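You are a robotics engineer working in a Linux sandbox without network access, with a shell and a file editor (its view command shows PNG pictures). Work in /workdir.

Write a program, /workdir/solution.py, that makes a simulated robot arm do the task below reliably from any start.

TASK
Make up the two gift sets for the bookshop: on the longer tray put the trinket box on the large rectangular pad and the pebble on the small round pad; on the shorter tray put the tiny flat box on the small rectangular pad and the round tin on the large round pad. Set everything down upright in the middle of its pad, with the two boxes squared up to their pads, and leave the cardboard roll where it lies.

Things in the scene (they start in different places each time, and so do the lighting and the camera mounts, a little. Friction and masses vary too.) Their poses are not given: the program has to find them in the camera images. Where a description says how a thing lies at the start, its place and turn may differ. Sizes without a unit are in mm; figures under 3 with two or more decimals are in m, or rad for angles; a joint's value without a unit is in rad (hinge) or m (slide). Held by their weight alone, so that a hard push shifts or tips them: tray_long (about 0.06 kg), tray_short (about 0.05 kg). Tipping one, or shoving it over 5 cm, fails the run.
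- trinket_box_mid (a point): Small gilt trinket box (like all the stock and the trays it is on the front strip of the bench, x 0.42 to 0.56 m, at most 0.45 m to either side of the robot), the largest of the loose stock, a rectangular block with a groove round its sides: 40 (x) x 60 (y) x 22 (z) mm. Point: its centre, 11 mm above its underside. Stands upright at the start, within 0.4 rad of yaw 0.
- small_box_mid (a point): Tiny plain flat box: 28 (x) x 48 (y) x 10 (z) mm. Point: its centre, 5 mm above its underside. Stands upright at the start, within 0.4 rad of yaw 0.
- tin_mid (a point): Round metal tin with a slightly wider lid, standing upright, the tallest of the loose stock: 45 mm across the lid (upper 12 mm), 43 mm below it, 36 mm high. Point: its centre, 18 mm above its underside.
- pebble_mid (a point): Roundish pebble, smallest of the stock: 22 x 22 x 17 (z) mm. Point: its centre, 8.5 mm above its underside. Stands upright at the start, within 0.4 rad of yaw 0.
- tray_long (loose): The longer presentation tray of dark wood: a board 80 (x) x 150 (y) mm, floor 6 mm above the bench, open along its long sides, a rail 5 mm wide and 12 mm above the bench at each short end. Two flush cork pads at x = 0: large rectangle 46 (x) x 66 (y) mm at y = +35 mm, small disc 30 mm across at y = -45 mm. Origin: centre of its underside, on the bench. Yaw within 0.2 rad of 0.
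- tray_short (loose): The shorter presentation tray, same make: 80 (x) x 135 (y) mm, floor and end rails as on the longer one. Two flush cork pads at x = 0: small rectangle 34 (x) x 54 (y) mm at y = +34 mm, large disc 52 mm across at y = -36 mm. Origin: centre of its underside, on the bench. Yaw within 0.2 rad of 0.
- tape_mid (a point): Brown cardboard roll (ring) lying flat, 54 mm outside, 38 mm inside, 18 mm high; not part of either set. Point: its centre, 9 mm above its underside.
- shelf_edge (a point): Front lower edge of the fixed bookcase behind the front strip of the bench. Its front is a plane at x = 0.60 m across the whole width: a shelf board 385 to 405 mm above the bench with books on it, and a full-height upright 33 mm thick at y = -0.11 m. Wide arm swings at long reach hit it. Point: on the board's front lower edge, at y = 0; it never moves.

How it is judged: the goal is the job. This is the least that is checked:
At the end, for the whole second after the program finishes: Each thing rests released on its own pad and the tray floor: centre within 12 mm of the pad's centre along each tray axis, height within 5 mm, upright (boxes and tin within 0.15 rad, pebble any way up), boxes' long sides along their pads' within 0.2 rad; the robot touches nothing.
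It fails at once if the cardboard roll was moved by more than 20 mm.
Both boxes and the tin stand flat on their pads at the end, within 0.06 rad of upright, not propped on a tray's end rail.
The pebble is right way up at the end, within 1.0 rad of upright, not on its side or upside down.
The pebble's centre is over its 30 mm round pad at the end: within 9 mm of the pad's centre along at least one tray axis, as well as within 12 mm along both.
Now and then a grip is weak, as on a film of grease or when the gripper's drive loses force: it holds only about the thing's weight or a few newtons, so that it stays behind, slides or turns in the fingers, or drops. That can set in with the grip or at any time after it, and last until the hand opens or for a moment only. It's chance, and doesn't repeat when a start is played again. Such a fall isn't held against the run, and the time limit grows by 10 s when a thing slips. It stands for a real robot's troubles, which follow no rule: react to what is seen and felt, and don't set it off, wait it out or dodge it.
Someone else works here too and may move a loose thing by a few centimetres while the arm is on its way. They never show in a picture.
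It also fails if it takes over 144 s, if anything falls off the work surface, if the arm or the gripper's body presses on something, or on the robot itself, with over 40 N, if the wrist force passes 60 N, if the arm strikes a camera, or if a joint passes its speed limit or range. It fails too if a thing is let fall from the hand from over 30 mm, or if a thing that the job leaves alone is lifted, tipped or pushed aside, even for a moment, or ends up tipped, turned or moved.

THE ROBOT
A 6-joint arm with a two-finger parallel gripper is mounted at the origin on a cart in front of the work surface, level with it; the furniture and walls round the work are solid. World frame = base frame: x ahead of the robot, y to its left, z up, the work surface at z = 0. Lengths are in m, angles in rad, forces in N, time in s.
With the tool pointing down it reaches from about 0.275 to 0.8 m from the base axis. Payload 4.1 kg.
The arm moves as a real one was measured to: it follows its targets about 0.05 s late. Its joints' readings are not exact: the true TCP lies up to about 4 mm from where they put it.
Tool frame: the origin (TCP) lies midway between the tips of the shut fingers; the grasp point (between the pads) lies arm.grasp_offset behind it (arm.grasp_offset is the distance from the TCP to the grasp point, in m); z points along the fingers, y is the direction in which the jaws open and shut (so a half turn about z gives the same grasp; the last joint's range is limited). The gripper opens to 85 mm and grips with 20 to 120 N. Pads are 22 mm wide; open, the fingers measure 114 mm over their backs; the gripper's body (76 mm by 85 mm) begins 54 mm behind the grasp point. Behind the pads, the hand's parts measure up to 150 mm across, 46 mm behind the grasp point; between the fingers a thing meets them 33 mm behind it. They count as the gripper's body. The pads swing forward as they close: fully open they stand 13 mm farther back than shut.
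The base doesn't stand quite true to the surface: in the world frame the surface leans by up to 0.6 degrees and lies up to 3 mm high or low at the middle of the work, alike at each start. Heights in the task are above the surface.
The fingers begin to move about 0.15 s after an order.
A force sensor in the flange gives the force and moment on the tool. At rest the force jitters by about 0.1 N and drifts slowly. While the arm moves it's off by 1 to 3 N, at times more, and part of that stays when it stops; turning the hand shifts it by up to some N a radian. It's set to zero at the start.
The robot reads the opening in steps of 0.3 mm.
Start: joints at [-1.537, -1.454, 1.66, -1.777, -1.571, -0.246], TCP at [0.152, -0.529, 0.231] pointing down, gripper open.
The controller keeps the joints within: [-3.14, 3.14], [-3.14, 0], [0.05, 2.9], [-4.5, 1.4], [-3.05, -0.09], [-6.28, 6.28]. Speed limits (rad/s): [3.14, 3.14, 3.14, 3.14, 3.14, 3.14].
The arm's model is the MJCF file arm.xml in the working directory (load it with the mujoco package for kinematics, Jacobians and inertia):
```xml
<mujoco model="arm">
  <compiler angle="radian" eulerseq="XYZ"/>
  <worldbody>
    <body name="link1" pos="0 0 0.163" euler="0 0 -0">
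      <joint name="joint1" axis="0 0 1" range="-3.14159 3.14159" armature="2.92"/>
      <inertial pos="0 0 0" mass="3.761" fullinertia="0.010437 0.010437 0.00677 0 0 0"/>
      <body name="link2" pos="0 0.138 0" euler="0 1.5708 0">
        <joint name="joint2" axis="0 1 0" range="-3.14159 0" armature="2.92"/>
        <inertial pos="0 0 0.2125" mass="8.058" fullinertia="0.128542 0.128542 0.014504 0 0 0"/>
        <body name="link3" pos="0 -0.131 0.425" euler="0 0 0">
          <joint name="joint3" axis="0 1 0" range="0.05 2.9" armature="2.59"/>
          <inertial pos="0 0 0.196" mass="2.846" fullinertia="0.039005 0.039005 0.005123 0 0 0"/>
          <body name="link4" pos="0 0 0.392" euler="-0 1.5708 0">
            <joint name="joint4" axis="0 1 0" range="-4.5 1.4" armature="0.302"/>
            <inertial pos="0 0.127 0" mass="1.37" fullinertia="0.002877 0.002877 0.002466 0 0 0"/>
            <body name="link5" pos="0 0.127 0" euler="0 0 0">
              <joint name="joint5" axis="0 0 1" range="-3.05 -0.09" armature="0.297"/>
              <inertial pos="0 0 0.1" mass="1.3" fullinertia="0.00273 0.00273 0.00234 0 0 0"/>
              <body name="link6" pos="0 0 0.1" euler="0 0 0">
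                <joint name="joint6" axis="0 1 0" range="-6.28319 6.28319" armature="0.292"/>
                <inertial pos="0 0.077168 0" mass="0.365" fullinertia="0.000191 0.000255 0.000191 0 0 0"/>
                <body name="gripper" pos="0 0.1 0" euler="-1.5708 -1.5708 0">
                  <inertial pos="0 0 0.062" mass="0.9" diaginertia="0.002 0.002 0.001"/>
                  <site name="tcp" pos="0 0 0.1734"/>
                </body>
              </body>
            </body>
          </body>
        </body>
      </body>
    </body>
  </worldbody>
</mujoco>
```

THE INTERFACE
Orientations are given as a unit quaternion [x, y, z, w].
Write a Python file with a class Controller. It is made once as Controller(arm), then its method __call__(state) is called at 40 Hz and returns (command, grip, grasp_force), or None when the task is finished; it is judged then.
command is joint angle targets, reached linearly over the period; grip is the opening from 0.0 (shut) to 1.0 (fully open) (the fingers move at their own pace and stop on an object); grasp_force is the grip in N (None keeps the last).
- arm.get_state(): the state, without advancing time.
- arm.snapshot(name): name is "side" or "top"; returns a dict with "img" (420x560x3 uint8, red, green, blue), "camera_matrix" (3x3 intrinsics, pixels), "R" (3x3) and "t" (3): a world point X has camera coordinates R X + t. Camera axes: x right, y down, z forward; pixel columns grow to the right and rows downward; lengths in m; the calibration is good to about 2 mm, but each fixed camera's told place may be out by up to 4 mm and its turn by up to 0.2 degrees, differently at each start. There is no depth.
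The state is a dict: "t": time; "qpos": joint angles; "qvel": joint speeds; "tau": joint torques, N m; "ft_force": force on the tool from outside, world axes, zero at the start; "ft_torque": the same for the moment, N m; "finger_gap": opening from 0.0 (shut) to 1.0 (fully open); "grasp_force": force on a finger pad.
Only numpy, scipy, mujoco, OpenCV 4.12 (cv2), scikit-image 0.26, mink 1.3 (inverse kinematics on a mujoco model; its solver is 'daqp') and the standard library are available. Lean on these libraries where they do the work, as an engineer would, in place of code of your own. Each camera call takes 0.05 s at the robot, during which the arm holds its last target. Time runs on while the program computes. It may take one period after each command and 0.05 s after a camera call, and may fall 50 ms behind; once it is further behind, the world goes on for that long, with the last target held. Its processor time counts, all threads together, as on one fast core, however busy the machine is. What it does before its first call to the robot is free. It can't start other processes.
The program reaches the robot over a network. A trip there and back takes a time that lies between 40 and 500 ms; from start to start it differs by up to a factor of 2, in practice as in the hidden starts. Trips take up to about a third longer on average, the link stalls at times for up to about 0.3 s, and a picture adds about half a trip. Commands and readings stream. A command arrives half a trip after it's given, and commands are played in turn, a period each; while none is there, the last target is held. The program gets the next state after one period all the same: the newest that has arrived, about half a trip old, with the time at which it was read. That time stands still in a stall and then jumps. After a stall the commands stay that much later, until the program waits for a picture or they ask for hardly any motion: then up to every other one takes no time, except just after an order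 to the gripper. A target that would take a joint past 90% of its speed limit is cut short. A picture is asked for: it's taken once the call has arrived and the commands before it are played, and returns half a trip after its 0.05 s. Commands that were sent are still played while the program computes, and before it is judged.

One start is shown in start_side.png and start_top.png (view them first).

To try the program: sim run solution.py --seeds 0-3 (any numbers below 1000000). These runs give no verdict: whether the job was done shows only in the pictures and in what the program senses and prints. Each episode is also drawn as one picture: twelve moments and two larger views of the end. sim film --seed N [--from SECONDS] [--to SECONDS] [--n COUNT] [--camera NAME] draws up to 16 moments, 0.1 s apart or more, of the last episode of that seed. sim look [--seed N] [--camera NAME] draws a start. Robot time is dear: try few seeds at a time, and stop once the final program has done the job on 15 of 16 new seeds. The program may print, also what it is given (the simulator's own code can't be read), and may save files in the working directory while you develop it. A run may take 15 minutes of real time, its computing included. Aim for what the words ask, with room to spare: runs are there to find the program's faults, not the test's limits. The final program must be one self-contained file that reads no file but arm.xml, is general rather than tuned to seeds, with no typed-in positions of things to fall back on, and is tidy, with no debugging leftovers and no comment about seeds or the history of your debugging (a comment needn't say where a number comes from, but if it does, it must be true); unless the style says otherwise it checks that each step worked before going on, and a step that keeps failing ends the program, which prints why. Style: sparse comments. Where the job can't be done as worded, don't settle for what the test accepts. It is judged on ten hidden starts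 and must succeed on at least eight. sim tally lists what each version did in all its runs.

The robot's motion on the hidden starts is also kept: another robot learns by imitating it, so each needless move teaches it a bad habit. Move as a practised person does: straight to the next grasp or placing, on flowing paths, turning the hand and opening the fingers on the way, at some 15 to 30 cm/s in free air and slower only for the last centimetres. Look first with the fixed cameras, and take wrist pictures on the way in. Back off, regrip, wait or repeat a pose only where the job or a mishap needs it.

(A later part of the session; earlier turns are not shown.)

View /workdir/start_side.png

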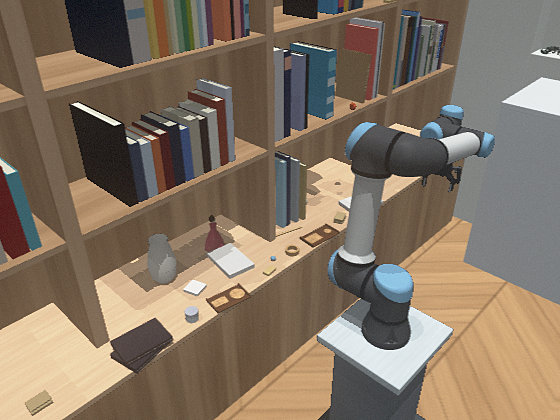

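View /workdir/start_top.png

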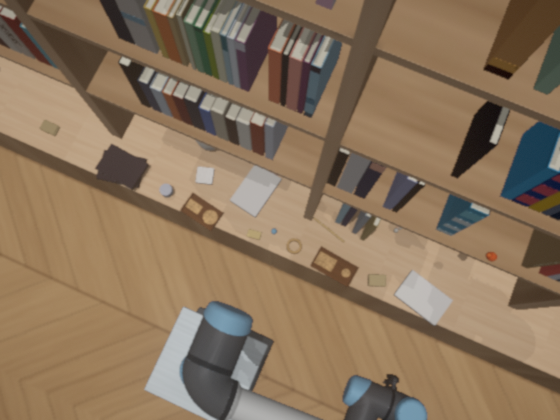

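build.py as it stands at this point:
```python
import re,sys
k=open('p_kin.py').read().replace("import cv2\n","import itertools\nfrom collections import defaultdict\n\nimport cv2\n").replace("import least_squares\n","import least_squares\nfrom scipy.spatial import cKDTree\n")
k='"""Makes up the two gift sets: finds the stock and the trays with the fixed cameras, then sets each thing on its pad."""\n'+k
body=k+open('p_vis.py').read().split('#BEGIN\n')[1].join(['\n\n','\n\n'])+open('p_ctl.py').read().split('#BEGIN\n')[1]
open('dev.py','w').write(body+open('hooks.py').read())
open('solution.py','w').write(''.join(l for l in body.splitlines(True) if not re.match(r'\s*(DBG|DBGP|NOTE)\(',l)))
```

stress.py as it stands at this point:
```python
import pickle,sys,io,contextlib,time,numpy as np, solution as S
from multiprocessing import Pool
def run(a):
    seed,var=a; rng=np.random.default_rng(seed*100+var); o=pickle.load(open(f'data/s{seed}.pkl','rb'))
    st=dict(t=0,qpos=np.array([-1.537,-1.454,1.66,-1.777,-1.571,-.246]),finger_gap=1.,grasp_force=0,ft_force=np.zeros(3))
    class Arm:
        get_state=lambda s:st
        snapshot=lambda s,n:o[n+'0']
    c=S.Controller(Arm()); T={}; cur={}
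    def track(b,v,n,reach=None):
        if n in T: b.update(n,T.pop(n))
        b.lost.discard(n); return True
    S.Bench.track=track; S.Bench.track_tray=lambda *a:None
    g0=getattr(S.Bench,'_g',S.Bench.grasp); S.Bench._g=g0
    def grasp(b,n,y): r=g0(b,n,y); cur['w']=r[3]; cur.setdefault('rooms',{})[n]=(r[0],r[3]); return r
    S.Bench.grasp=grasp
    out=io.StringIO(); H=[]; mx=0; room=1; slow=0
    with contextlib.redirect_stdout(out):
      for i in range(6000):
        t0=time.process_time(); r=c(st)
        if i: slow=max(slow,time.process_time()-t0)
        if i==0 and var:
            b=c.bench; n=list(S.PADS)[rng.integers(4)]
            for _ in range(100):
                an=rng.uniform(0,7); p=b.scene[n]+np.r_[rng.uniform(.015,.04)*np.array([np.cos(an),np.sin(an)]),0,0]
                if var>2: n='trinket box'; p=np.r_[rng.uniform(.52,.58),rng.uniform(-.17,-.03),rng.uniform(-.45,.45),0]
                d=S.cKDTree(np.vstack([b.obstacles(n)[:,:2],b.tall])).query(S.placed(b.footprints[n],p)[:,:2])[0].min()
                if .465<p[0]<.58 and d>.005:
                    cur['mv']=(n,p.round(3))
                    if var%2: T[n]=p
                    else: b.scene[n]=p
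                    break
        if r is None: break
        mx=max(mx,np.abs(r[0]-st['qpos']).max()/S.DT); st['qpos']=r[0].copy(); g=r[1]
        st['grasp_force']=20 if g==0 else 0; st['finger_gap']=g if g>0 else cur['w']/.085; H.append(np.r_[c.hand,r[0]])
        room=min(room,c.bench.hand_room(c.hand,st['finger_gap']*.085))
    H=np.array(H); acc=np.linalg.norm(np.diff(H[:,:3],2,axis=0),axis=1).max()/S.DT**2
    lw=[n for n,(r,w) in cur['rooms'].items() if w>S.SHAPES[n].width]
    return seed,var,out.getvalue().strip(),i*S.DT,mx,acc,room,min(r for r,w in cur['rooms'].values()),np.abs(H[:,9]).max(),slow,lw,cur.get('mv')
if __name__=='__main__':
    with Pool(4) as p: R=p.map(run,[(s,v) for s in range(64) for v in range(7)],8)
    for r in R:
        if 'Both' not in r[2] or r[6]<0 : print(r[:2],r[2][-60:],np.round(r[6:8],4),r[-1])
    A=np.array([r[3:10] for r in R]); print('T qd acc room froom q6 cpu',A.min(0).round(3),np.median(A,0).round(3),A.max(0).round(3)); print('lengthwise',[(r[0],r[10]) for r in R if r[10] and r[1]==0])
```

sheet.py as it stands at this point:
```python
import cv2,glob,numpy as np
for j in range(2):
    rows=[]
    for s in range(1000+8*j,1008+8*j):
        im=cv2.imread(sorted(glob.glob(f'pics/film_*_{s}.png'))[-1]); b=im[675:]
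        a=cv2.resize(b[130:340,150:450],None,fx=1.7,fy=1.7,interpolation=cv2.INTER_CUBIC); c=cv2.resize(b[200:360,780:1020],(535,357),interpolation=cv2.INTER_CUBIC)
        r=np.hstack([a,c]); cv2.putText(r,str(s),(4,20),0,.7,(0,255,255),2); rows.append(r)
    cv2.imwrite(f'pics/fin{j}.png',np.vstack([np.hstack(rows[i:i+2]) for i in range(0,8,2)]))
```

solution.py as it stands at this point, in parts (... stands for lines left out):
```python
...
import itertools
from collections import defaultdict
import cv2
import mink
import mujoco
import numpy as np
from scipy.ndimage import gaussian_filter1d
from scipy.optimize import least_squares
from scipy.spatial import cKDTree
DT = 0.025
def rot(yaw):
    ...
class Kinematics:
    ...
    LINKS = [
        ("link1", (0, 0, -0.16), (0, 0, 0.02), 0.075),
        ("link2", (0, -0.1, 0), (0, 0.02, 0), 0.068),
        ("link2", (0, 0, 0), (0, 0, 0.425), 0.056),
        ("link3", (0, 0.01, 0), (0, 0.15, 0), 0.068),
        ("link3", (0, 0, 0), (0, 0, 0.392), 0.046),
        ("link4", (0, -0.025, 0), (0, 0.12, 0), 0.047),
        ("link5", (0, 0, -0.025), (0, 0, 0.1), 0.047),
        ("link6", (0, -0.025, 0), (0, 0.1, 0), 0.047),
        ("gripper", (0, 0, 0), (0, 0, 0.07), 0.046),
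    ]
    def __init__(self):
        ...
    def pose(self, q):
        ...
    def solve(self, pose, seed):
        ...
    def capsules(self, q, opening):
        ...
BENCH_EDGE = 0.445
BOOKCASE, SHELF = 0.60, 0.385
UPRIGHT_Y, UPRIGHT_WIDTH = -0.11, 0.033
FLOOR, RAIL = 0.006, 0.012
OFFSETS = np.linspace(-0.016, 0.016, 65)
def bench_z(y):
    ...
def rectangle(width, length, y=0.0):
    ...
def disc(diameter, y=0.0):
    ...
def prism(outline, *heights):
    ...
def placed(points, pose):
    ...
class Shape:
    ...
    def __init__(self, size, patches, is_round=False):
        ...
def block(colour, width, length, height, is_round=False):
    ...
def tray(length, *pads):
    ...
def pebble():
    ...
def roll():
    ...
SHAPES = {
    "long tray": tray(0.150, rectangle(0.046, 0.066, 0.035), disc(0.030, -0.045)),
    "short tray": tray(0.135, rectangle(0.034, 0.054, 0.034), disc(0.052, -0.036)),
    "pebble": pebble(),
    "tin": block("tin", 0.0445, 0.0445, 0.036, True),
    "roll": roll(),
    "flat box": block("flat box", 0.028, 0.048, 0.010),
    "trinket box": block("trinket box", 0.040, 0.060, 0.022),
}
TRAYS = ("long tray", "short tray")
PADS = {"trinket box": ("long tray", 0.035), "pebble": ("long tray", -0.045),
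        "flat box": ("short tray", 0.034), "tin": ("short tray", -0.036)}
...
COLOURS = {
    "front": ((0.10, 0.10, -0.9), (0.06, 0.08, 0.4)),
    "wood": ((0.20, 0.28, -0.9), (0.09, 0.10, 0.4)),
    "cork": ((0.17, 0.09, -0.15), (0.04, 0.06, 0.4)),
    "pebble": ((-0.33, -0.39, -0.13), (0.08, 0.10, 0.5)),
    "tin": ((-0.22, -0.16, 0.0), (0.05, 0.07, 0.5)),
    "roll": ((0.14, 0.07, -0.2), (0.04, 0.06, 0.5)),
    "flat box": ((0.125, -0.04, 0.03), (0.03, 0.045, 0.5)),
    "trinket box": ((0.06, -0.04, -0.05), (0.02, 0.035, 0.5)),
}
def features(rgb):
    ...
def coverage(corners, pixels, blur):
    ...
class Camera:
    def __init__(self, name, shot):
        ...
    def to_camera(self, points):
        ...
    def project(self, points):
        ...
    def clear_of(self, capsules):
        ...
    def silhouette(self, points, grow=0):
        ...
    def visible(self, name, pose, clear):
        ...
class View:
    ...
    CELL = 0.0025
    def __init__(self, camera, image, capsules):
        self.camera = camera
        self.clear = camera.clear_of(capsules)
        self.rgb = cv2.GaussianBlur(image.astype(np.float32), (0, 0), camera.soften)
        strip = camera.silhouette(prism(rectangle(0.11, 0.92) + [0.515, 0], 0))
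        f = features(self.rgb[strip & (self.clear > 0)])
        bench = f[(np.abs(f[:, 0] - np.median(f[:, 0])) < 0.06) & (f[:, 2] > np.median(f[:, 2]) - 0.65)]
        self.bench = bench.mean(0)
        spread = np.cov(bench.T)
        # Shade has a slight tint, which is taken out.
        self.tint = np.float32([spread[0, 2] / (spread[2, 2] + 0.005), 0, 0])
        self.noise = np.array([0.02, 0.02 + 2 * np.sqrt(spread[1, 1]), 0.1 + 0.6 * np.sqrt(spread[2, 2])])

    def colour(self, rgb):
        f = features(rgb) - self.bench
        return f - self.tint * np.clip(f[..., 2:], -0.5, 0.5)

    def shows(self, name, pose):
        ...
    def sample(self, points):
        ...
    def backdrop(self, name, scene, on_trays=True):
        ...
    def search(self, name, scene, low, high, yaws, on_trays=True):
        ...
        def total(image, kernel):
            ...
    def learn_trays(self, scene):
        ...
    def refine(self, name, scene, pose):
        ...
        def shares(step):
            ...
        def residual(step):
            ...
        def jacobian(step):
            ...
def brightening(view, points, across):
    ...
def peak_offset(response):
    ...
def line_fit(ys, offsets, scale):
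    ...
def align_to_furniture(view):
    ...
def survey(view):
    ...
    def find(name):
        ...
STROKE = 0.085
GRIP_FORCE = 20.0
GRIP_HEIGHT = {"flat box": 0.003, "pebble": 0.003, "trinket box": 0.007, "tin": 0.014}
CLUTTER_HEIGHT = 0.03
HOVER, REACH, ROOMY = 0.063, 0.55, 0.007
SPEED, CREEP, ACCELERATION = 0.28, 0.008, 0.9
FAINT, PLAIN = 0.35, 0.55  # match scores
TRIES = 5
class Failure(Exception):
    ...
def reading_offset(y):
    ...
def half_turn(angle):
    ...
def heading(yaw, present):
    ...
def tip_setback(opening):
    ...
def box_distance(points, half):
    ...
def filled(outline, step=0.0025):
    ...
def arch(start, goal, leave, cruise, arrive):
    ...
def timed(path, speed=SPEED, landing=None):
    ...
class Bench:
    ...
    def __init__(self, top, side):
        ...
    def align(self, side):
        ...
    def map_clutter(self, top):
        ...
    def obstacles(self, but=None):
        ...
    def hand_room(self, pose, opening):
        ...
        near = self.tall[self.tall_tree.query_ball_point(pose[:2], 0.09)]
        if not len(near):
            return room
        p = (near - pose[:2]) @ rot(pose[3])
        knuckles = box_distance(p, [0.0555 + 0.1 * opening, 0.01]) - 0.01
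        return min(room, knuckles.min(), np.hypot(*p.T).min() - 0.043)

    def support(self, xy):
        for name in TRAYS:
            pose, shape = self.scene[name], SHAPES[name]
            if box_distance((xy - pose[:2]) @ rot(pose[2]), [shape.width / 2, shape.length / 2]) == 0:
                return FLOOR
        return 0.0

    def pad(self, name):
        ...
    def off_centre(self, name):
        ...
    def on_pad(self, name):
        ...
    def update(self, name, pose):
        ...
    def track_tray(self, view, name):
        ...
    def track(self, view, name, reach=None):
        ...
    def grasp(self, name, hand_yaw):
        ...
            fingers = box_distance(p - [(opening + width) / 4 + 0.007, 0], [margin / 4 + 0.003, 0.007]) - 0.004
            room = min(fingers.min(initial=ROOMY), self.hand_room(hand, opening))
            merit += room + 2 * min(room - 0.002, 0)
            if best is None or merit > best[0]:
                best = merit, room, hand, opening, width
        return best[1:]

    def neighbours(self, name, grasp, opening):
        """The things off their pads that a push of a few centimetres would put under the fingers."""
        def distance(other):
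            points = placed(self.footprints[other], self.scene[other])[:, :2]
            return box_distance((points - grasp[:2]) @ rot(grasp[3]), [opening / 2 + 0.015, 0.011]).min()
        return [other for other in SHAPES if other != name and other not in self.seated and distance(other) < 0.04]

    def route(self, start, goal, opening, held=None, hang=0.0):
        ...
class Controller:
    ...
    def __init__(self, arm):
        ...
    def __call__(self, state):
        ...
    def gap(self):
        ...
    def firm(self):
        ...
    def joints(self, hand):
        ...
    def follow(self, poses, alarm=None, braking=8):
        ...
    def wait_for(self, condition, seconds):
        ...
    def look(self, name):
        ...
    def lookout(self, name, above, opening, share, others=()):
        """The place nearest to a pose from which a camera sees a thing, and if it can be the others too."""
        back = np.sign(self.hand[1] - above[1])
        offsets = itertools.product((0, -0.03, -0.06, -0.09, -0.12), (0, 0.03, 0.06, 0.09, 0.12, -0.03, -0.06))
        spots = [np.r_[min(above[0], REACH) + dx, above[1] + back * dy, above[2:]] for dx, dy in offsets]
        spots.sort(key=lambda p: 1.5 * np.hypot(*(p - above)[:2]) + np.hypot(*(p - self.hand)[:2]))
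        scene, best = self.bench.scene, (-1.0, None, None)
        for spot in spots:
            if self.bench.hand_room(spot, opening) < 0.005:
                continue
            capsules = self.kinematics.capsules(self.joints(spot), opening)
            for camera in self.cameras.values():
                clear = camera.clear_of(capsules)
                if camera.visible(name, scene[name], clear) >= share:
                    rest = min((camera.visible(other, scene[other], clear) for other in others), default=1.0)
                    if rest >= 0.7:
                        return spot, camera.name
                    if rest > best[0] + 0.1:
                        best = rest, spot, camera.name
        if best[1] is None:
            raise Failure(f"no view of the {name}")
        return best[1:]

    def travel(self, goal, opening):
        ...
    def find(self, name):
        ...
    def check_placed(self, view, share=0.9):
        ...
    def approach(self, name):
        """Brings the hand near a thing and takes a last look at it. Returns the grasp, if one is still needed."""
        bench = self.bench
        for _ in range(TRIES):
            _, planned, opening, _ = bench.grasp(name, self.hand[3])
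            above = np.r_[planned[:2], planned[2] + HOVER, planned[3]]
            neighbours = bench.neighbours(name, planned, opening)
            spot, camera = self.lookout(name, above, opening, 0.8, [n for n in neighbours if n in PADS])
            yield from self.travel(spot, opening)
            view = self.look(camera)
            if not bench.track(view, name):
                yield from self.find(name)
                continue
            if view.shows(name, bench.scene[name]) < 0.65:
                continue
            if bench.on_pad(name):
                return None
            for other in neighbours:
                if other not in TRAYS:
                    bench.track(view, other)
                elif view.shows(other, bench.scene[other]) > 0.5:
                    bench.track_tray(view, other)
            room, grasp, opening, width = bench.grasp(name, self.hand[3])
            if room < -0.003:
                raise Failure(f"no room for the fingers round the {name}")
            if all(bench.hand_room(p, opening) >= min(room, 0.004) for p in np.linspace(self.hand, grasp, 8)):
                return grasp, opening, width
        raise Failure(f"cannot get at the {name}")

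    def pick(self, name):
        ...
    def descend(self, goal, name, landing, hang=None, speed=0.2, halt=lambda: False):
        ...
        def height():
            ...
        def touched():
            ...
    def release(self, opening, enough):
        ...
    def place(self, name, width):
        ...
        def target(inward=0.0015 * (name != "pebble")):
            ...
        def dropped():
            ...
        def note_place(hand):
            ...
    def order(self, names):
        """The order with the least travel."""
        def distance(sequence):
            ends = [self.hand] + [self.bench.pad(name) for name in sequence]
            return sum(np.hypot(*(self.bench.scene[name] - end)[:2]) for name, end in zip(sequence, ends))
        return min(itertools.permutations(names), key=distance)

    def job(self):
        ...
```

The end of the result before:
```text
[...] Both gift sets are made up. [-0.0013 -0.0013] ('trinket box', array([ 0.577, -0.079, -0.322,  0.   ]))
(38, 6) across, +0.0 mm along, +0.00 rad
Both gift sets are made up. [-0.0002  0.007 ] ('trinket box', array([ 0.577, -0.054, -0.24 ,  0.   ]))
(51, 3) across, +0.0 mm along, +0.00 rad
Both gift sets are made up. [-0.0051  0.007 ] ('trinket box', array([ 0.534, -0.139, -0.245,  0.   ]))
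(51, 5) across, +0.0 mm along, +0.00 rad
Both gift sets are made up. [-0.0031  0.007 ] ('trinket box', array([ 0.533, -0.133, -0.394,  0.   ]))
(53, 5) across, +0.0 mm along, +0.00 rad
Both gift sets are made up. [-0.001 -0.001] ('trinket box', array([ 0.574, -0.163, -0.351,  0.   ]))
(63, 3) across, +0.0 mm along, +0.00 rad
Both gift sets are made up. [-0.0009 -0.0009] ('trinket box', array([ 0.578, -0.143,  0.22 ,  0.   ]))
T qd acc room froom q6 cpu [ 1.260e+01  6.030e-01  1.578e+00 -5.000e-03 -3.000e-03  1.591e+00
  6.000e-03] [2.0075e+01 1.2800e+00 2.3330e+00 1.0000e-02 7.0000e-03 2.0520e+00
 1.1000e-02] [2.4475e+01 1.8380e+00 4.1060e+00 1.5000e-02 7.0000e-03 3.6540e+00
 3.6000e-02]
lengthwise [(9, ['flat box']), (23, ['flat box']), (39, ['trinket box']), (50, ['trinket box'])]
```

```bash
cd /workdir; python - <<'E'
def rep(a,b):
    global s
    assert a in s,a
    s=s.replace(a,b)
s=open('p_ctl.py').read()
rep('''    def support(self''','''    def way_in(self, start, goal, opening):
        """Whether the hand can go straight from one pose to another."""
        wanted = min(0.003, self.hand_room(goal, opening) - 0.001)
        return all(self.hand_room(pose, opening) >= wanted for pose in np.linspace(start, goal, 25))

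    def support(self''')
rep("if all(bench.hand_room(p, opening) >= min(room, 0.004) for p in np.linspace(self.hand, grasp, 8)):","if bench.way_in(self.hand, grasp, opening):")
rep('''            if self.bench.hand_room(spot, opening) < 0.005:
                continue
''','''            if self.bench.hand_room(spot, opening) < 0.005 or not self.bench.way_in(spot, above * [1, 1, 0, 1], opening):
                continue
'''.replace("self.bench","bench"))
rep("        scene, best = self.bench.scene, (-1.0, None, None)\n","        bench, best = self.bench, (-1.0, None, None)\n")
rep("camera.visible(name, scene[name], clear)","camera.visible(name, bench.scene[name], clear)")
rep("camera.visible(other, scene[other], clear) for other in others","camera.visible(n, bench.scene[n], clear) for n in others")
open('p_ctl.py','w').write(s)
s=open('stress.py').read()
rep("    out=io.StringIO()","""    l0=c.lookout; D=[]
    def lk(n,ab,op,sh,others=()):
        r=l0(n,ab,op,sh,others)
        if sh==.8: D.append((np.hypot(*(r[0]-ab)[:2]),len(others),ab[1]<-.33))
        return r
    c.lookout=lk
    out=io.StringIO()""")
rep("lw,cur.get('mv')","lw,D,cur.get('mv')")
s+="""    D=np.array([d for r in R if r[1]==0 for d in r[-2]]); print(len(D),'with neighbours',(D[:,1]>0).sum(), np.unique(D[(D[:,1]>0),0].round(2),return_counts=True),np.unique(D[(D[:,1]==0)&(D[:,2]==0),0].round(2),return_counts=True),np.unique(D[D[:,2]==1,0].round(2),return_counts=True))
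"""
open('stress.py','w').write(s)
E
python build.py; awk 'length>120{print FILENAME": "FNR}' solution.py; OMP_NUM_THREADS=1 OPENBLAS_NUM_THREADS=1 python stress.py | grep -v across | cut -c1-400;  sim run dev.py --seeds 1013,1015 | grep -v drawn
```

```text
Both gift sets are made up. [-0.0001 -0.0001] ('trinket box', array([ 0.574, -0.084, -0.166,  0.   ]))
Both gift sets are made up. [-0. -0.] ('trinket box', array([ 0.573, -0.085, -0.012,  0.   ]))
Both gift sets are made up. [-0.002 -0.002] ('flat box', array([ 0.568, -0.099, -0.064,  0.   ]))
Both gift sets are made up. [-0.0003 -0.0003] ('trinket box', array([ 0.522, -0.057,  0.014,  0.   ]))
Both gift sets are made up. [-0.0003 -0.0003] ('trinket box', array([ 0.532, -0.062, -0.137,  0.   ]))
Both gift sets are made up. [-0.0012 -0.0008] ('trinket box', array([ 0.575, -0.138,  0.196,  0.   ]))
Both gift sets are made up. [-0.0007 -0.0028] ('trinket box', array([ 0.573, -0.131,  0.373,  0.   ]))
Both gift sets are made up. [-0.0013 -0.0013] ('trinket box', array([ 0.577, -0.079, -0.322,  0.   ]))
Both gift sets are made up. [-0.001 -0.001] ('trinket box', array([ 0.574, -0.163, -0.351,  0.   ]))
Both gift sets are made up. [-0.0009 -0.0009] ('trinket box', array([ 0.578, -0.143,  0.22 ,  0.   ]))
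T qd acc room froom q6 cpu [ 1.6675e+01  6.0300e-01  1.5780e+00 -2.0000e-03 -3.0000e-03  1.5910e+00
  6.0000e-03] [2.0075e+01 1.2800e+00 2.3290e+00 1.0000e-02 7.0000e-03 2.0520e+00
 1.2000e-02] [2.4475e+01 1.8380e+00 4.1060e+00 1.5000e-02 7.0000e-03 3.6540e+00
 3.9000e-02]
lengthwise [(9, ['flat box']), (23, ['flat box']), (39, ['trinket box']), (50, ['trinket box'])]
256 with neighbours 9 (array([0.]), array([9])) (array([0.]), array([194])) (array([0.  , 0.07, 0.09, 0.11]), array([ 1,  1, 50,  1]))
seed 1013: ran (28.54 s, 0.4 s of it while the program computed)
  peaks (forces smoothed over 0.04 s; joint_speed as a share of its limit): {'wrist_N': 3.77, 'joint_speed': 0.37}; upsets: ['trinket_box was moved 30 mm at 5.3 s']
  printed:
    2.6 pick flat box [ 540 -434    2  486] 52 top [ 450 -464   65  486] 7
    5.6 place flat box [ 510 -272    9   25] side [ 510 -272   32   25] False
       side trinket box score 0.82 vis 1.00 d [29.2  7.3  4.6]
    8.0 pick tin [ 490 -132   11   25] 68 side [ 490 -132   74   25] 7
       PLACED flat box top [ 0.3 -2.  -3.8] True
    10.7 place tin [ 512 -339   18   25] side [ 512 -339   41   25] False
    13.6 pick trinket box [568 -49   5 231] 64 side [550 -55  68 244] 7
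       PLACED tin top [ 1.4  0.1 -2.5] True
    16.9 place trinket box [493 283  11 -28] side [493 283  35 -28] False
    19.4 pick pebble [493 104   3 -28] 46 side [493 104  66 -28] 7
       PLACED trinket box top [ 0.7 -0.3 -0.1] True
    21.9 place pebble [490 197   9 -28] side [490 197  41 -28] False
       PLACED pebble side [ 0.2 -0.7  2.8] True
    trinket box: +1.1 mm across, -1.4 mm along, -0.01 rad
    pebble: +0.2 mm across, -0.7 mm along, +0.00 rad
    flat box: -1.0 mm across, -2.5 mm along, +0.02 rad
    tin: +1.1 mm across, -0.6 mm along, +0.00 rad
    Both gift sets are made up.
    done at 23.6
    rec 1799216297.887
seed 1015: ran (29.93 s, 0.4 s of it while the program computed)
  peaks (forces smoothed over 0.04 s; joint_speed as a share of its limit): {'wrist_N': 3.54, 'joint_speed': 0.32}; upsets: ['trinket_box was moved 29 mm at 2.5 s']
  printed:
       side trinket box score 0.82 vis 0.90 d [-25.2  17.5  -1.1]
    3.5 pick pebble [482 -40   3 365] 46 side [ 482  -70   66 -159] 1
    7.2 place pebble [ 468 -309    9 -159] side [ 468 -309   33 -159] False
    9.9 pick trinket box [504 -79   5 471] 64 side [503 -79  68 420] 7
       PLACED pebble top [ 1.   0.4 15.9] True
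    12.5 place trinket box [ 481 -232   11 -159] side [ 481 -232   35 -159] False
    15.4 pick flat box [483  58   2  63] 52 side [483  58  65  63] 7
       PLACED trinket box top [ 0.6 -3.  -2.9] True
    18.4 place flat box [479 293   9  80] side [479 293  32  80] False
    20.6 pick tin [519 424  11  80] 68 side [519 424  74  80] 7
    23.3 place tin [485 226  18  80] side [485 226  41  80] False
       PLACED flat box side [-1.1  0.9  1.7] True
       PLACED tin side [ 0.9  0.4 -8. ] True
    trinket box: +0.6 mm across, -2.4 mm along, +0.01 rad
    pebble: +0.5 mm across, +0.8 mm along, +0.00 rad
    flat box: -1.1 mm across, +0.9 mm along, +0.02 rad
    tin: +0.9 mm across, +0.4 mm along, +0.00 rad
    Both gift sets are made up.
    done at 24.9
    rec 1799216299.871
2 run
```

```bash
cd /workdir; python - <<'E'
def rep(a,b):
    global s
    assert a in s,a
    s=s.replace(a,b)
s=open('p_ctl.py').read()
rep('''    def neighbours(''','''    def hemmed_in(self, name):
        return self.grasp(name, 0.0)[0] < 0.004

    def neighbours(''')
rep('''            room, grasp, opening, width = bench.grasp(name, self.hand[3])
''','''            if bench.hemmed_in(name) and any(n in PADS and not bench.hemmed_in(n) for n in neighbours):
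                return None
            room, grasp, opening, width = bench.grasp(name, self.hand[3])
''')
rep('''        """The order with the least travel."""
''','''        """The order with the least travel that starts with a thing that has room round it."""
        tight = {name: self.bench.hemmed_in(name) for name in names}

''')
rep("key=distance)","key=lambda sequence: (tight[sequence[0]], distance(sequence)))")
rep("Returns the grasp, if one is still needed.","Returns the grasp, unless it is to be left.")
open('p_ctl.py','w').write(s)
E
python build.py; awk 'length>120{print FILENAME": "FNR}' solution.py; grep -nE "DBG|NOTE|seed" solution.py; OMP_NUM_THREADS=1 OPENBLAS_NUM_THREADS=1 python stress.py | grep -E "Stopped|^T|^ " | cut -c1-200;  sim run solution.py --seeds 2000-2007 | grep -v drawn
```

```text
46:    def solve(self, pose, seed):
50:        self.config.update(seed)
T qd acc room froom q6 cpu [ 1.685e+01  6.030e-01  1.578e+00 -2.000e-03 -3.000e-03  1.591e+00
  7.000e-03] [2.0088e+01 1.2730e+00 2.3290e+00 1.0000e-02 7.0000e-03 2.0550e+00
 1.7000e-02] [2.4475e+01 1.8380e+00 4.1060e+00 1.5000e-02 7.0000e-03 3.6540e+00
 4.8000e-02]
seed 2000: ran (27.48 s, 0.38 s of it while the program computed)
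  peaks (forces smoothed over 0.04 s; joint_speed as a share of its limit): {'wrist_N': 4.24, 'joint_speed': 0.4}; upsets: ['trinket_box was moved 18 mm at 6.1 s']
  printed:
    trinket box: +0.3 mm across, -0.5 mm along, +0.04 rad
    pebble: -0.6 mm across, -0.4 mm along, +0.00 rad
    flat box: -1.3 mm across, -0.3 mm along, +0.03 rad
    tin: +0.9 mm across, +0.0 mm along, +0.00 rad
    Both gift sets are made up.
seed 2001: ran (28.21 s, 0.42 s of it while the program computed)
  peaks (forces smoothed over 0.04 s; joint_speed as a share of its limit): {'wrist_N': 3.23, 'joint_speed': 0.4}
  printed:
    trinket box: -1.0 mm across, -3.7 mm along, +0.09 rad
    pebble: -0.5 mm across, -0.5 mm along, +0.00 rad
    flat box: -1.8 mm across, -0.4 mm along, -0.02 rad
    tin: +0.0 mm across, +1.3 mm along, +0.00 rad
    Both gift sets are made up.
seed 2002: ran (29.67 s, 0.38 s of it while the program computed)
  peaks (forces smoothed over 0.04 s; joint_speed as a share of its limit): {'wrist_N': 3.62, 'joint_speed': 0.47}
  printed:
    The flat box slipped from the fingers.
    trinket box: -0.9 mm across, +0.6 mm along, +0.01 rad
    pebble: +0.7 mm across, -0.5 mm along, +0.00 rad
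    flat box: -0.5 mm across, -1.6 mm along, -0.00 rad
    tin: +0.5 mm across, -1.0 mm along, +0.00 rad
    Both gift sets are made up.
seed 2003: ran (30.92 s, 0.37 s of it while the program computed)
  peaks (forces smoothed over 0.04 s; joint_speed as a share of its limit): {'wrist_N': 27.73, 'joint_speed': 0.37}
  printed:
    The tin touched down early; moving it away from the rail.
    The grip on the trinket box gave way; it may hang lower, so feeling for the tray.
    trinket box: +0.6 mm across, -2.4 mm along, +0.07 rad
    pebble: -0.7 mm across, -0.7 mm along, +0.00 rad
    flat box: -1.3 mm across, -0.1 mm along, +0.01 rad
    tin: +1.2 mm across, +3.6 mm along, +0.00 rad
    Both gift sets are made up.
seed 2004: ran (26.01 s, 0.44 s of it while the program computed)
  peaks (forces smoothed over 0.04 s; joint_speed as a share of its limit): {'wrist_N': 2.69, 'joint_speed': 0.22}; upsets: ['trinket_box was moved 35 mm at 1.6 s']
  printed:
    trinket box: -0.6 mm across, -1.6 mm along, +0.02 rad
    pebble: -1.7 mm across, +0.1 mm along, +0.00 rad
    flat box: -1.5 mm across, +1.5 mm along, +0.01 rad
    tin: +0.4 mm across, +0.9 mm along, +0.00 rad
    Both gift sets are made up.
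seed 2005: ran (34.08 s, 0.52 s of it while the program computed)
  peaks (forces smoothed over 0.04 s; joint_speed as a share of its limit): {'wrist_N': 11.92, 'joint_speed': 0.47}; upsets: ['trinket_box was moved 27 mm at 4.9 s']
  printed:
    The trinket box slipped from the fingers.
    The grip on the trinket box gave way; it may hang lower, so feeling for the tray.
    trinket box: +1.2 mm across, -1.9 mm along, +0.00 rad
    pebble: -0.0 mm across, +0.2 mm along, +0.00 rad
    flat box: -0.5 mm across, -0.9 mm along, -0.01 rad
    tin: -0.0 mm across, +1.6 mm along, +0.00 rad
    Both gift sets are made up.
seed 2006: ran (31.22 s, 0.36 s of it while the program computed)
  peaks (forces smoothed over 0.04 s; joint_speed as a share of its limit): {'wrist_N': 8.84, 'joint_speed': 0.44}; upsets: ['trinket_box was moved 24 mm at 2.6 s']
  printed:
    The grip on the trinket box gave way; it may hang lower, so feeling for the tray.
    The tin slipped from the fingers.
    trinket box: +1.9 mm across, +0.6 mm along, -0.04 rad
    pebble: +0.7 mm across, +0.2 mm along, +0.00 rad
    flat box: +0.5 mm across, -0.5 mm along, -0.00 rad
    tin: +1.0 mm across, +1.2 mm along, +0.00 rad
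    Both gift sets are made up.
seed 2007: ran (25.3 s, 0.44 s of it while the program computed)
  peaks (forces smoothed over 0.04 s; joint_speed as a share of its limit): {'wrist_N': 2.94, 'joint_speed': 0.54}; upsets: ['trinket_box was moved 34 mm at 1.7 s']
  printed:
    trinket box: -0.1 mm across, -1.2 mm along, +0.03 rad
    pebble: +0.9 mm across, -0.4 mm along, +0.00 rad
    flat box: -1.2 mm across, -0.5 mm along, +0.04 rad
    tin: +0.8 mm across, +0.0 mm along, +0.00 rad
    Both gift sets are made up.
8 run
```

```bash
cd /workdir; sim run solution.py --seeds 2008-2015 | grep -v drawn; sed -i 's/1000+8\*j,1008+8\*j/2000+8*j,2008+8*j/' sheet.py; python sheet.py; sim tally solution.py | tail -3
```

View /workdir/pics/fin0.png

View /workdir/pics/fin1.png

```text
seed 2008: ran (30.46 s, 0.35 s of it while the program computed)
  peaks (forces smoothed over 0.04 s; joint_speed as a share of its limit): {'wrist_N': 7.44, 'joint_speed': 0.28}
  printed:
    The grip on the flat box gave way; it may hang lower, so feeling for the tray.
    trinket box: +0.7 mm across, -1.4 mm along, -0.00 rad
    pebble: +0.4 mm across, +0.6 mm along, +0.00 rad
    flat box: +0.7 mm across, +0.8 mm along, -0.02 rad
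    tin: +0.4 mm across, +1.8 mm along, +0.00 rad
    Both gift sets are made up.
seed 2009: ran (26.68 s, 0.42 s of it while the program computed)
  peaks (forces smoothed over 0.04 s; joint_speed as a share of its limit): {'wrist_N': 3.07, 'joint_speed': 0.36}; upsets: ['trinket_box was moved 31 mm at 7.2 s']
  printed:
    trinket box: +0.9 mm across, -0.8 mm along, -0.02 rad
    pebble: +0.3 mm across, +1.7 mm along, +0.00 rad
    flat box: -0.0 mm across, -0.9 mm along, -0.02 rad
    tin: +0.9 mm across, +0.9 mm along, +0.00 rad
    Both gift sets are made up.
seed 2010: ran (30.55 s, 0.36 s of it while the program computed)
  peaks (forces smoothed over 0.04 s; joint_speed as a share of its limit): {'wrist_N': 4.82, 'joint_speed': 0.55}
  printed:
    trinket box: -0.5 mm across, -1.2 mm along, -0.01 rad
    pebble: +0.1 mm across, +1.4 mm along, +0.00 rad
    flat box: -0.8 mm across, -2.3 mm along, +0.04 rad
    tin: -0.4 mm across, -1.3 mm along, +0.00 rad
    Both gift sets are made up.
seed 2011: ran (30.25 s, 0.26 s of it while the program computed)
  peaks (forces smoothed over 0.04 s; joint_speed as a share of its limit): {'wrist_N': 5.35, 'joint_speed': 0.5}; upsets: ['trinket_box was moved 30 mm at 3.2 s']
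  printed:
    trinket box: +0.2 mm across, -1.3 mm along, +0.03 rad
    pebble: +0.7 mm across, -0.9 mm along, +0.00 rad
    flat box: -0.1 mm across, -0.8 mm along, +0.00 rad
    tin: +1.7 mm across, +1.5 mm along, +0.00 rad
    Both gift sets are made up.
seed 2012: ran (27.17 s, 0.46 s of it while the program computed)
  peaks (forces smoothed over 0.04 s; joint_speed as a share of its limit): {'wrist_N': 3.19, 'joint_speed': 0.48}
  printed:
    trinket box: -0.6 mm across, -1.5 mm along, -0.02 rad
    pebble: -0.6 mm across, -0.5 mm along, +0.00 rad
    flat box: +0.3 mm across, -0.7 mm along, +0.09 rad
    tin: -0.6 mm across, -3.6 mm along, +0.00 rad
    Both gift sets are made up.
seed 2013: ran (29.07 s, 0.37 s of it while the program computed)
  peaks (forces smoothed over 0.04 s; joint_speed as a share of its limit): {'wrist_N': 2.61, 'joint_speed': 0.29}; upsets: ['trinket_box was moved 24 mm at 5.3 s']
  printed:
    trinket box: +1.2 mm across, +1.4 mm along, +0.02 rad
    pebble: +0.3 mm across, +1.6 mm along, +0.00 rad
    flat box: -0.6 mm across, -1.5 mm along, +0.01 rad
    tin: +1.1 mm across, -0.4 mm along, +0.00 rad
    Both gift sets are made up.
seed 2014: ran (27.87 s, 0.37 s of it while the program computed)
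  peaks (forces smoothed over 0.04 s; joint_speed as a share of its limit): {'wrist_N': 3.0, 'joint_speed': 0.28}; upsets: ['trinket_box was moved 28 mm at 1.7 s']
  printed:
    trinket box: -0.1 mm across, -2.3 mm along, +0.03 rad
    pebble: -0.1 mm across, -0.8 mm along, +0.00 rad
    flat box: -0.9 mm across, -0.6 mm along, +0.02 rad
    tin: -0.5 mm across, +1.3 mm along, +0.00 rad
    Both gift sets are made up.
seed 2015: ran (25.32 s, 0.41 s of it while the program computed)
  peaks (forces smoothed over 0.04 s; joint_speed as a share of its limit): {'wrist_N': 4.28, 'joint_speed': 0.56}; upsets: ['trinket_box was moved 31 mm at 6.7 s']
  printed:
    trinket box: -0.2 mm across, -0.4 mm along, +0.09 rad
    pebble: -0.4 mm across, -0.6 mm along, +0.00 rad
    flat box: -1.0 mm across, -1.3 mm along, +0.03 rad
    tin: +0.1 mm across, +1.1 mm along, +0.00 rad
    Both gift sets are made up.
8 run
version 9, dev.py: 2 runs, on seeds 1013,1015; peak wrist force 62 N, highest fall 0 mm, largest shift of a thing to be left alone 0 mm
version 10, dev.py: 2 runs, on seeds 1013,1015; peak wrist force 4 N, highest fall 0 mm, largest shift of a thing to be left alone 0 mm
version 11, solution.py as it stands: 16 runs, on seeds 2000-2015; peak wrist force 28 N, highest fall 1 mm, largest shift of a thing to be left alone 0 mm
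```

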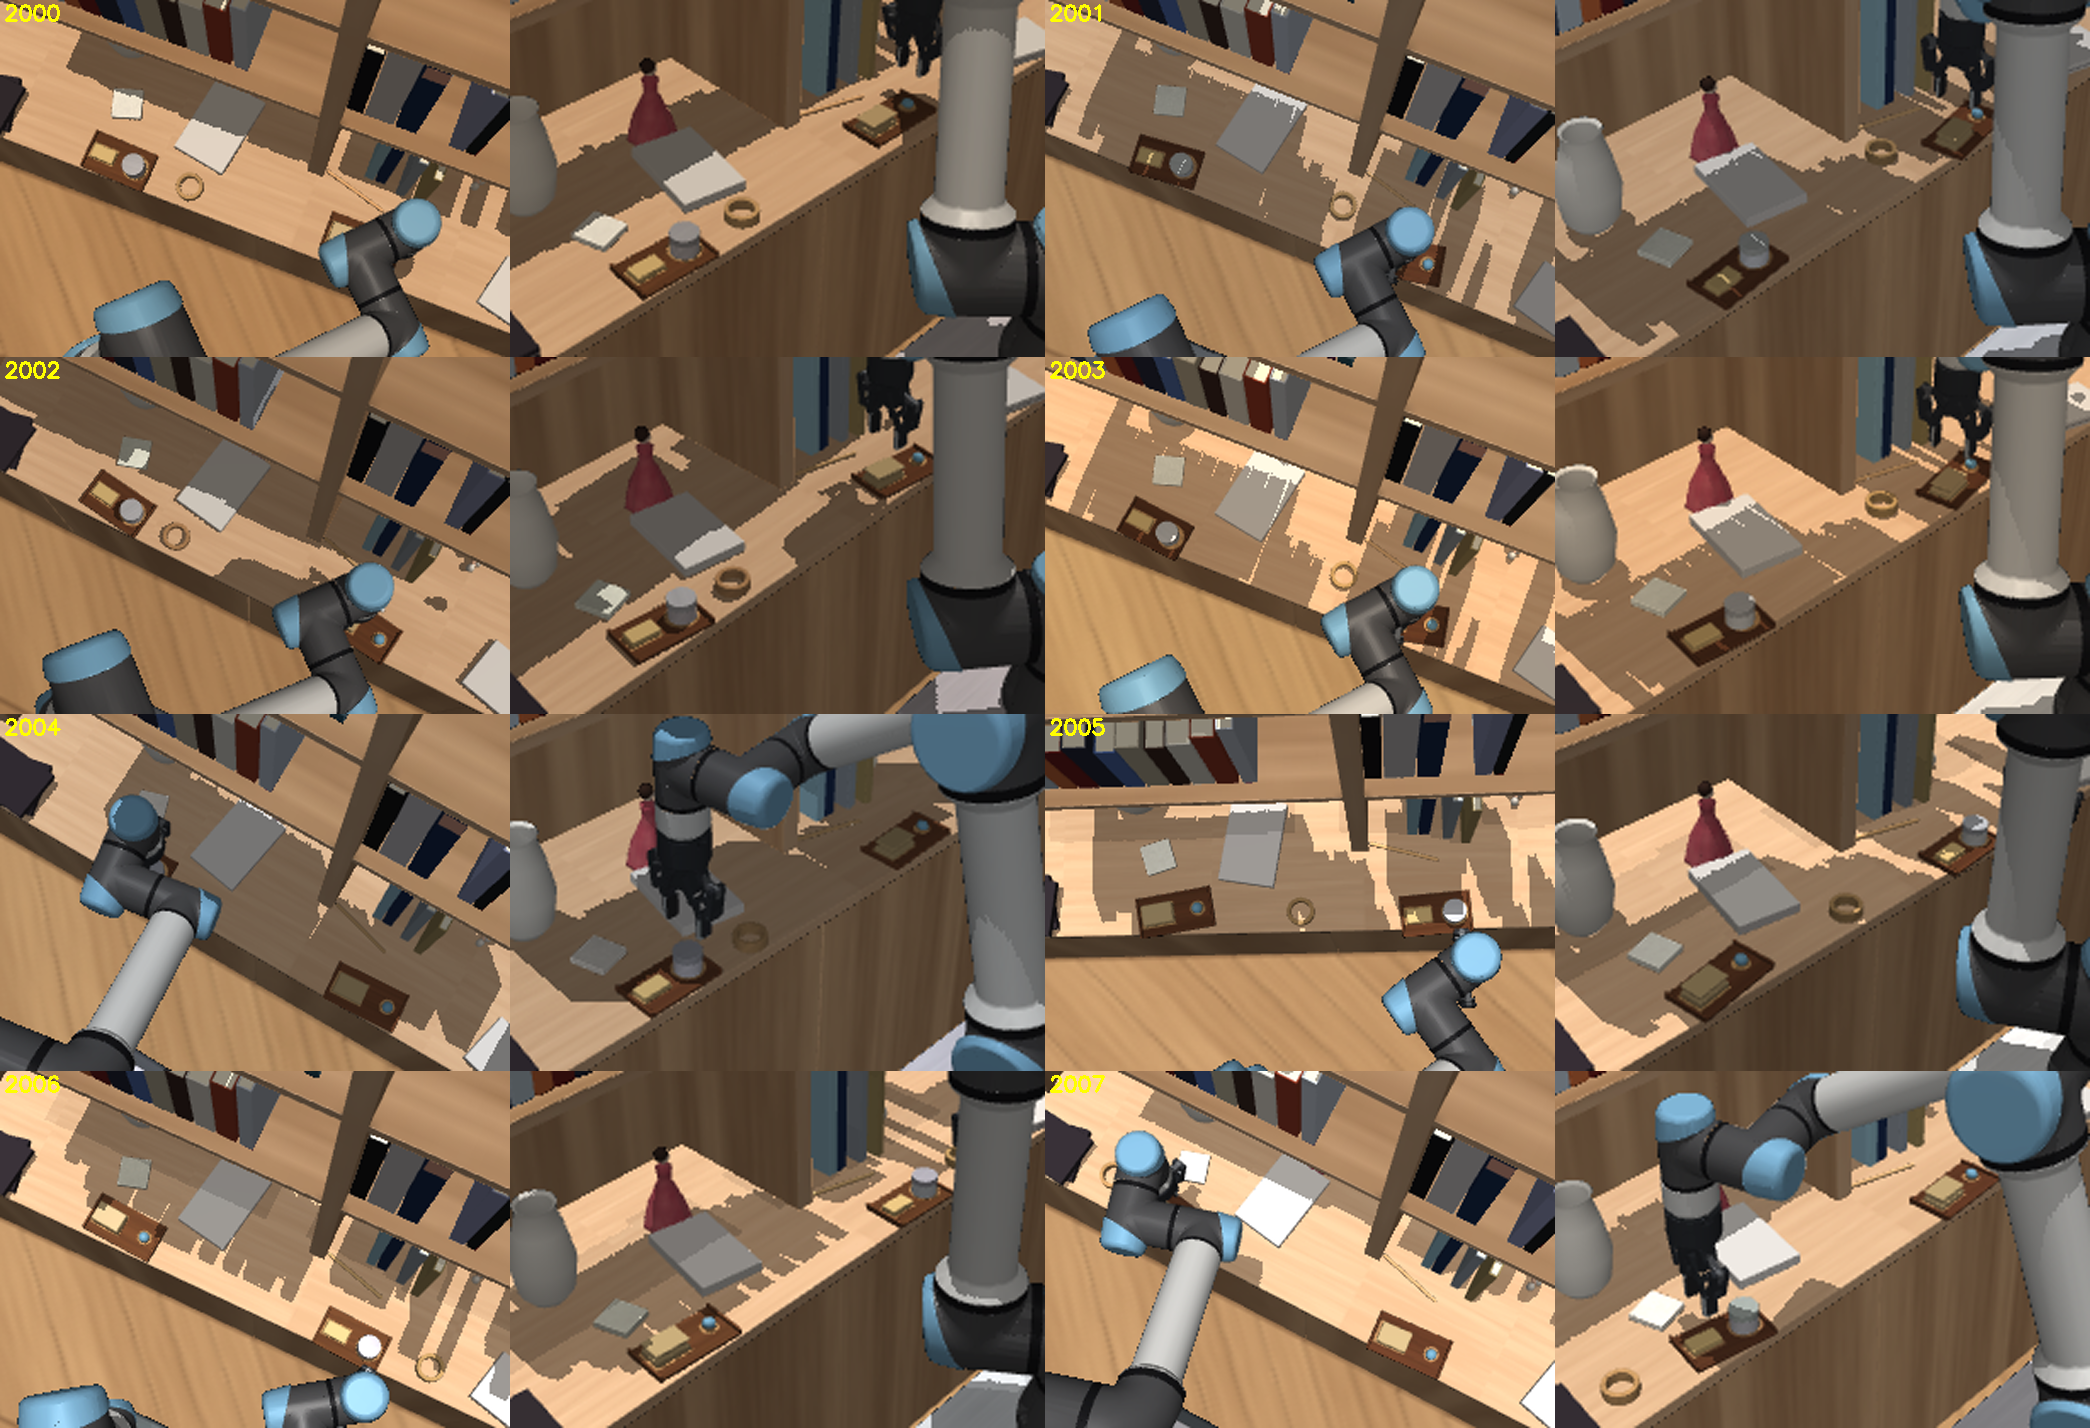

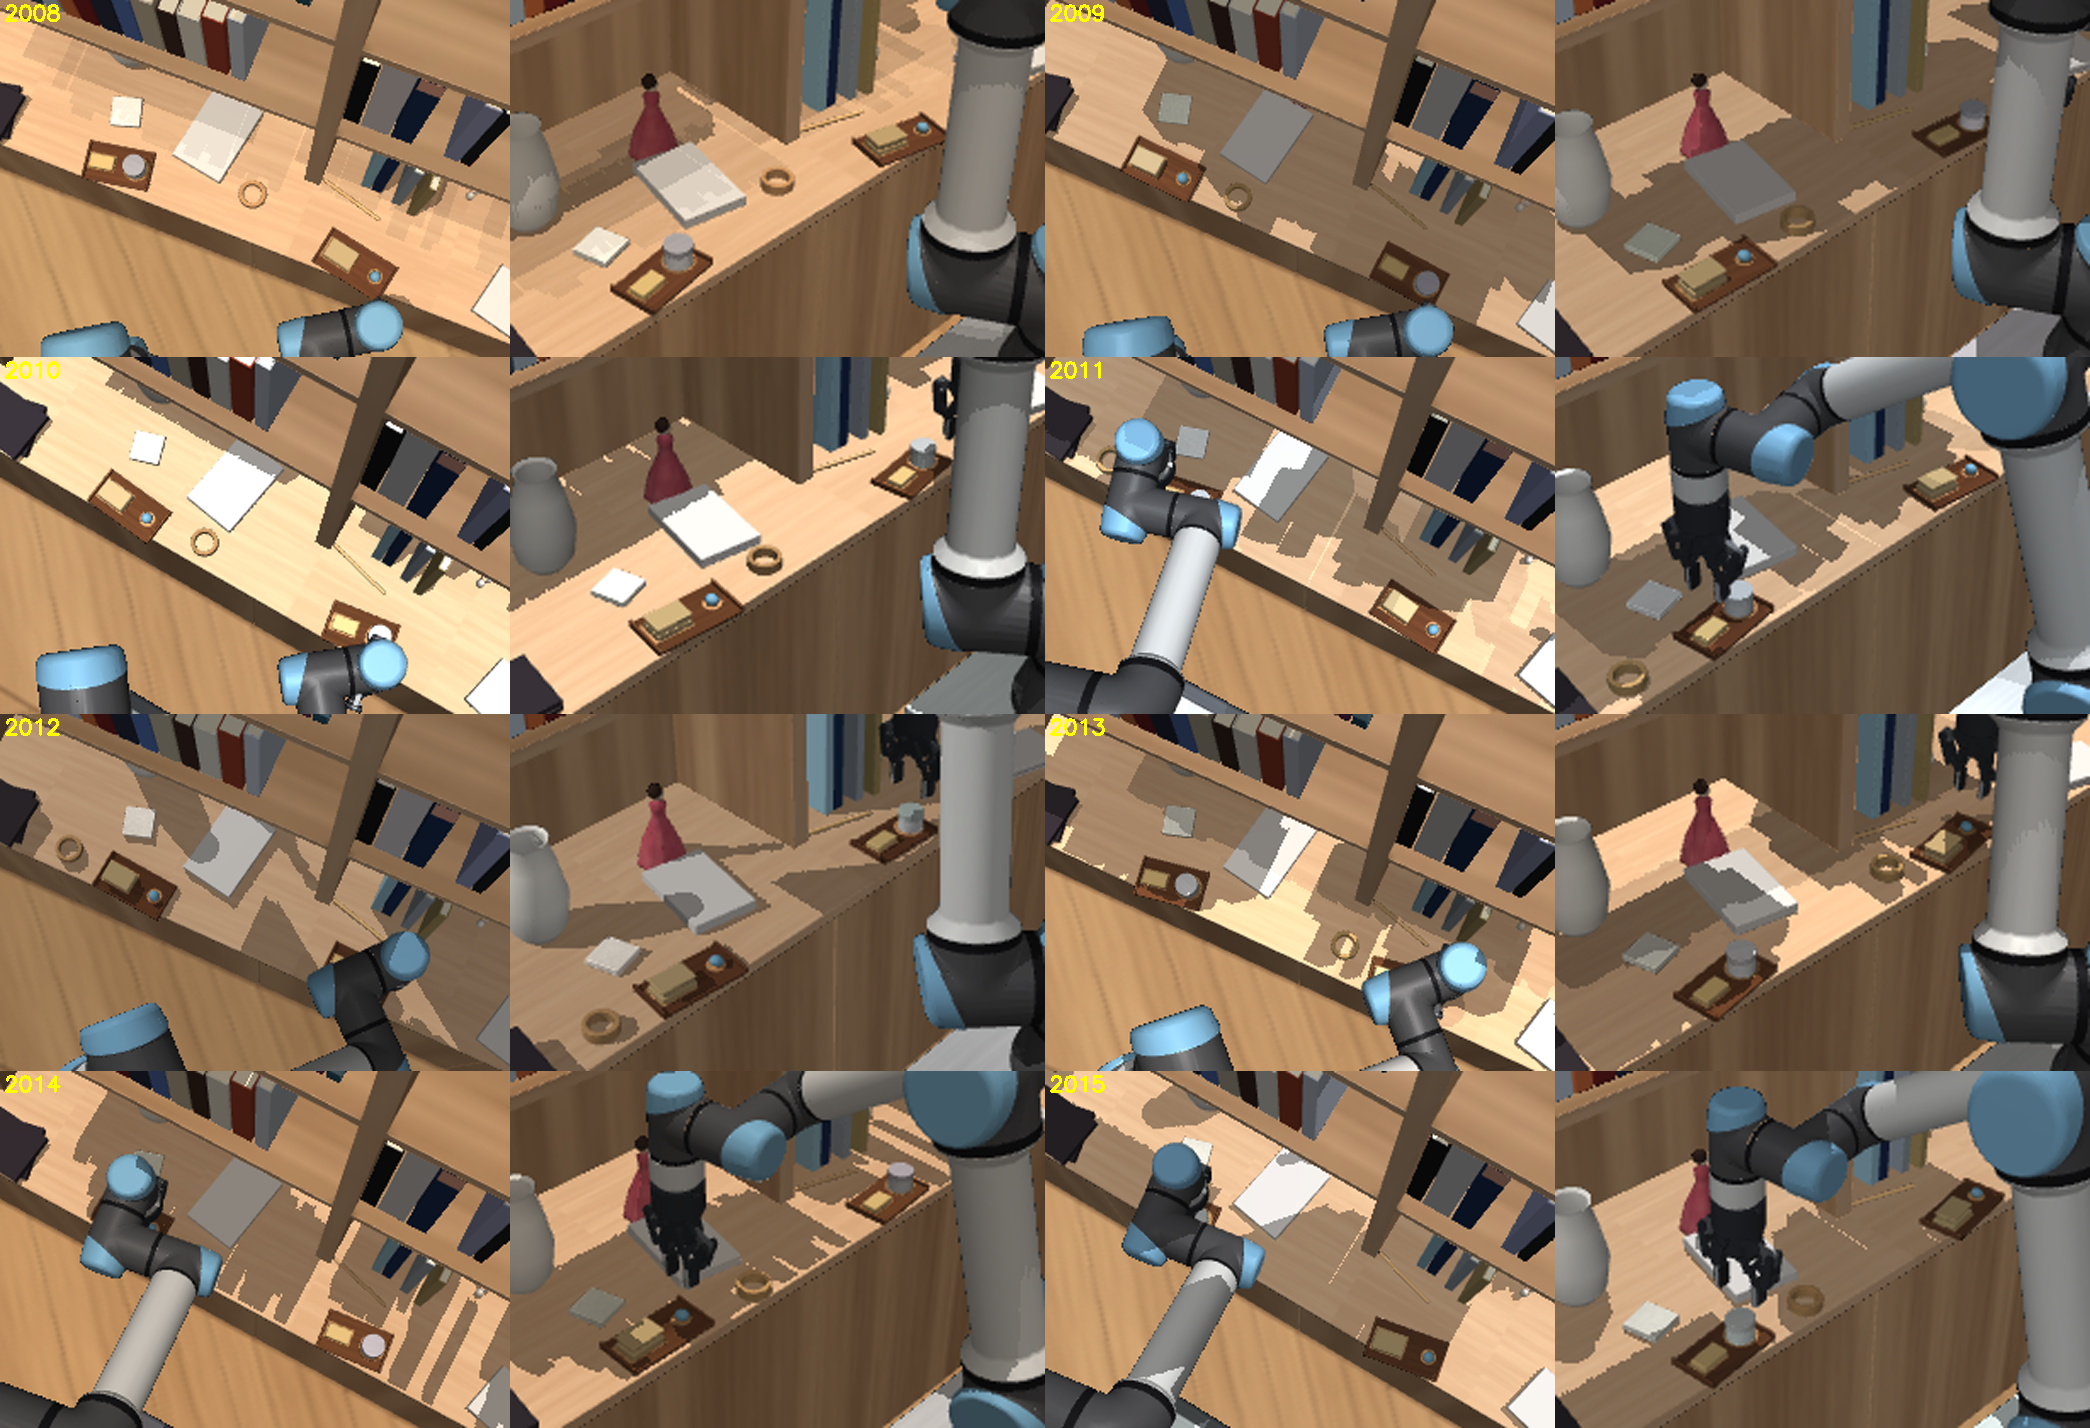

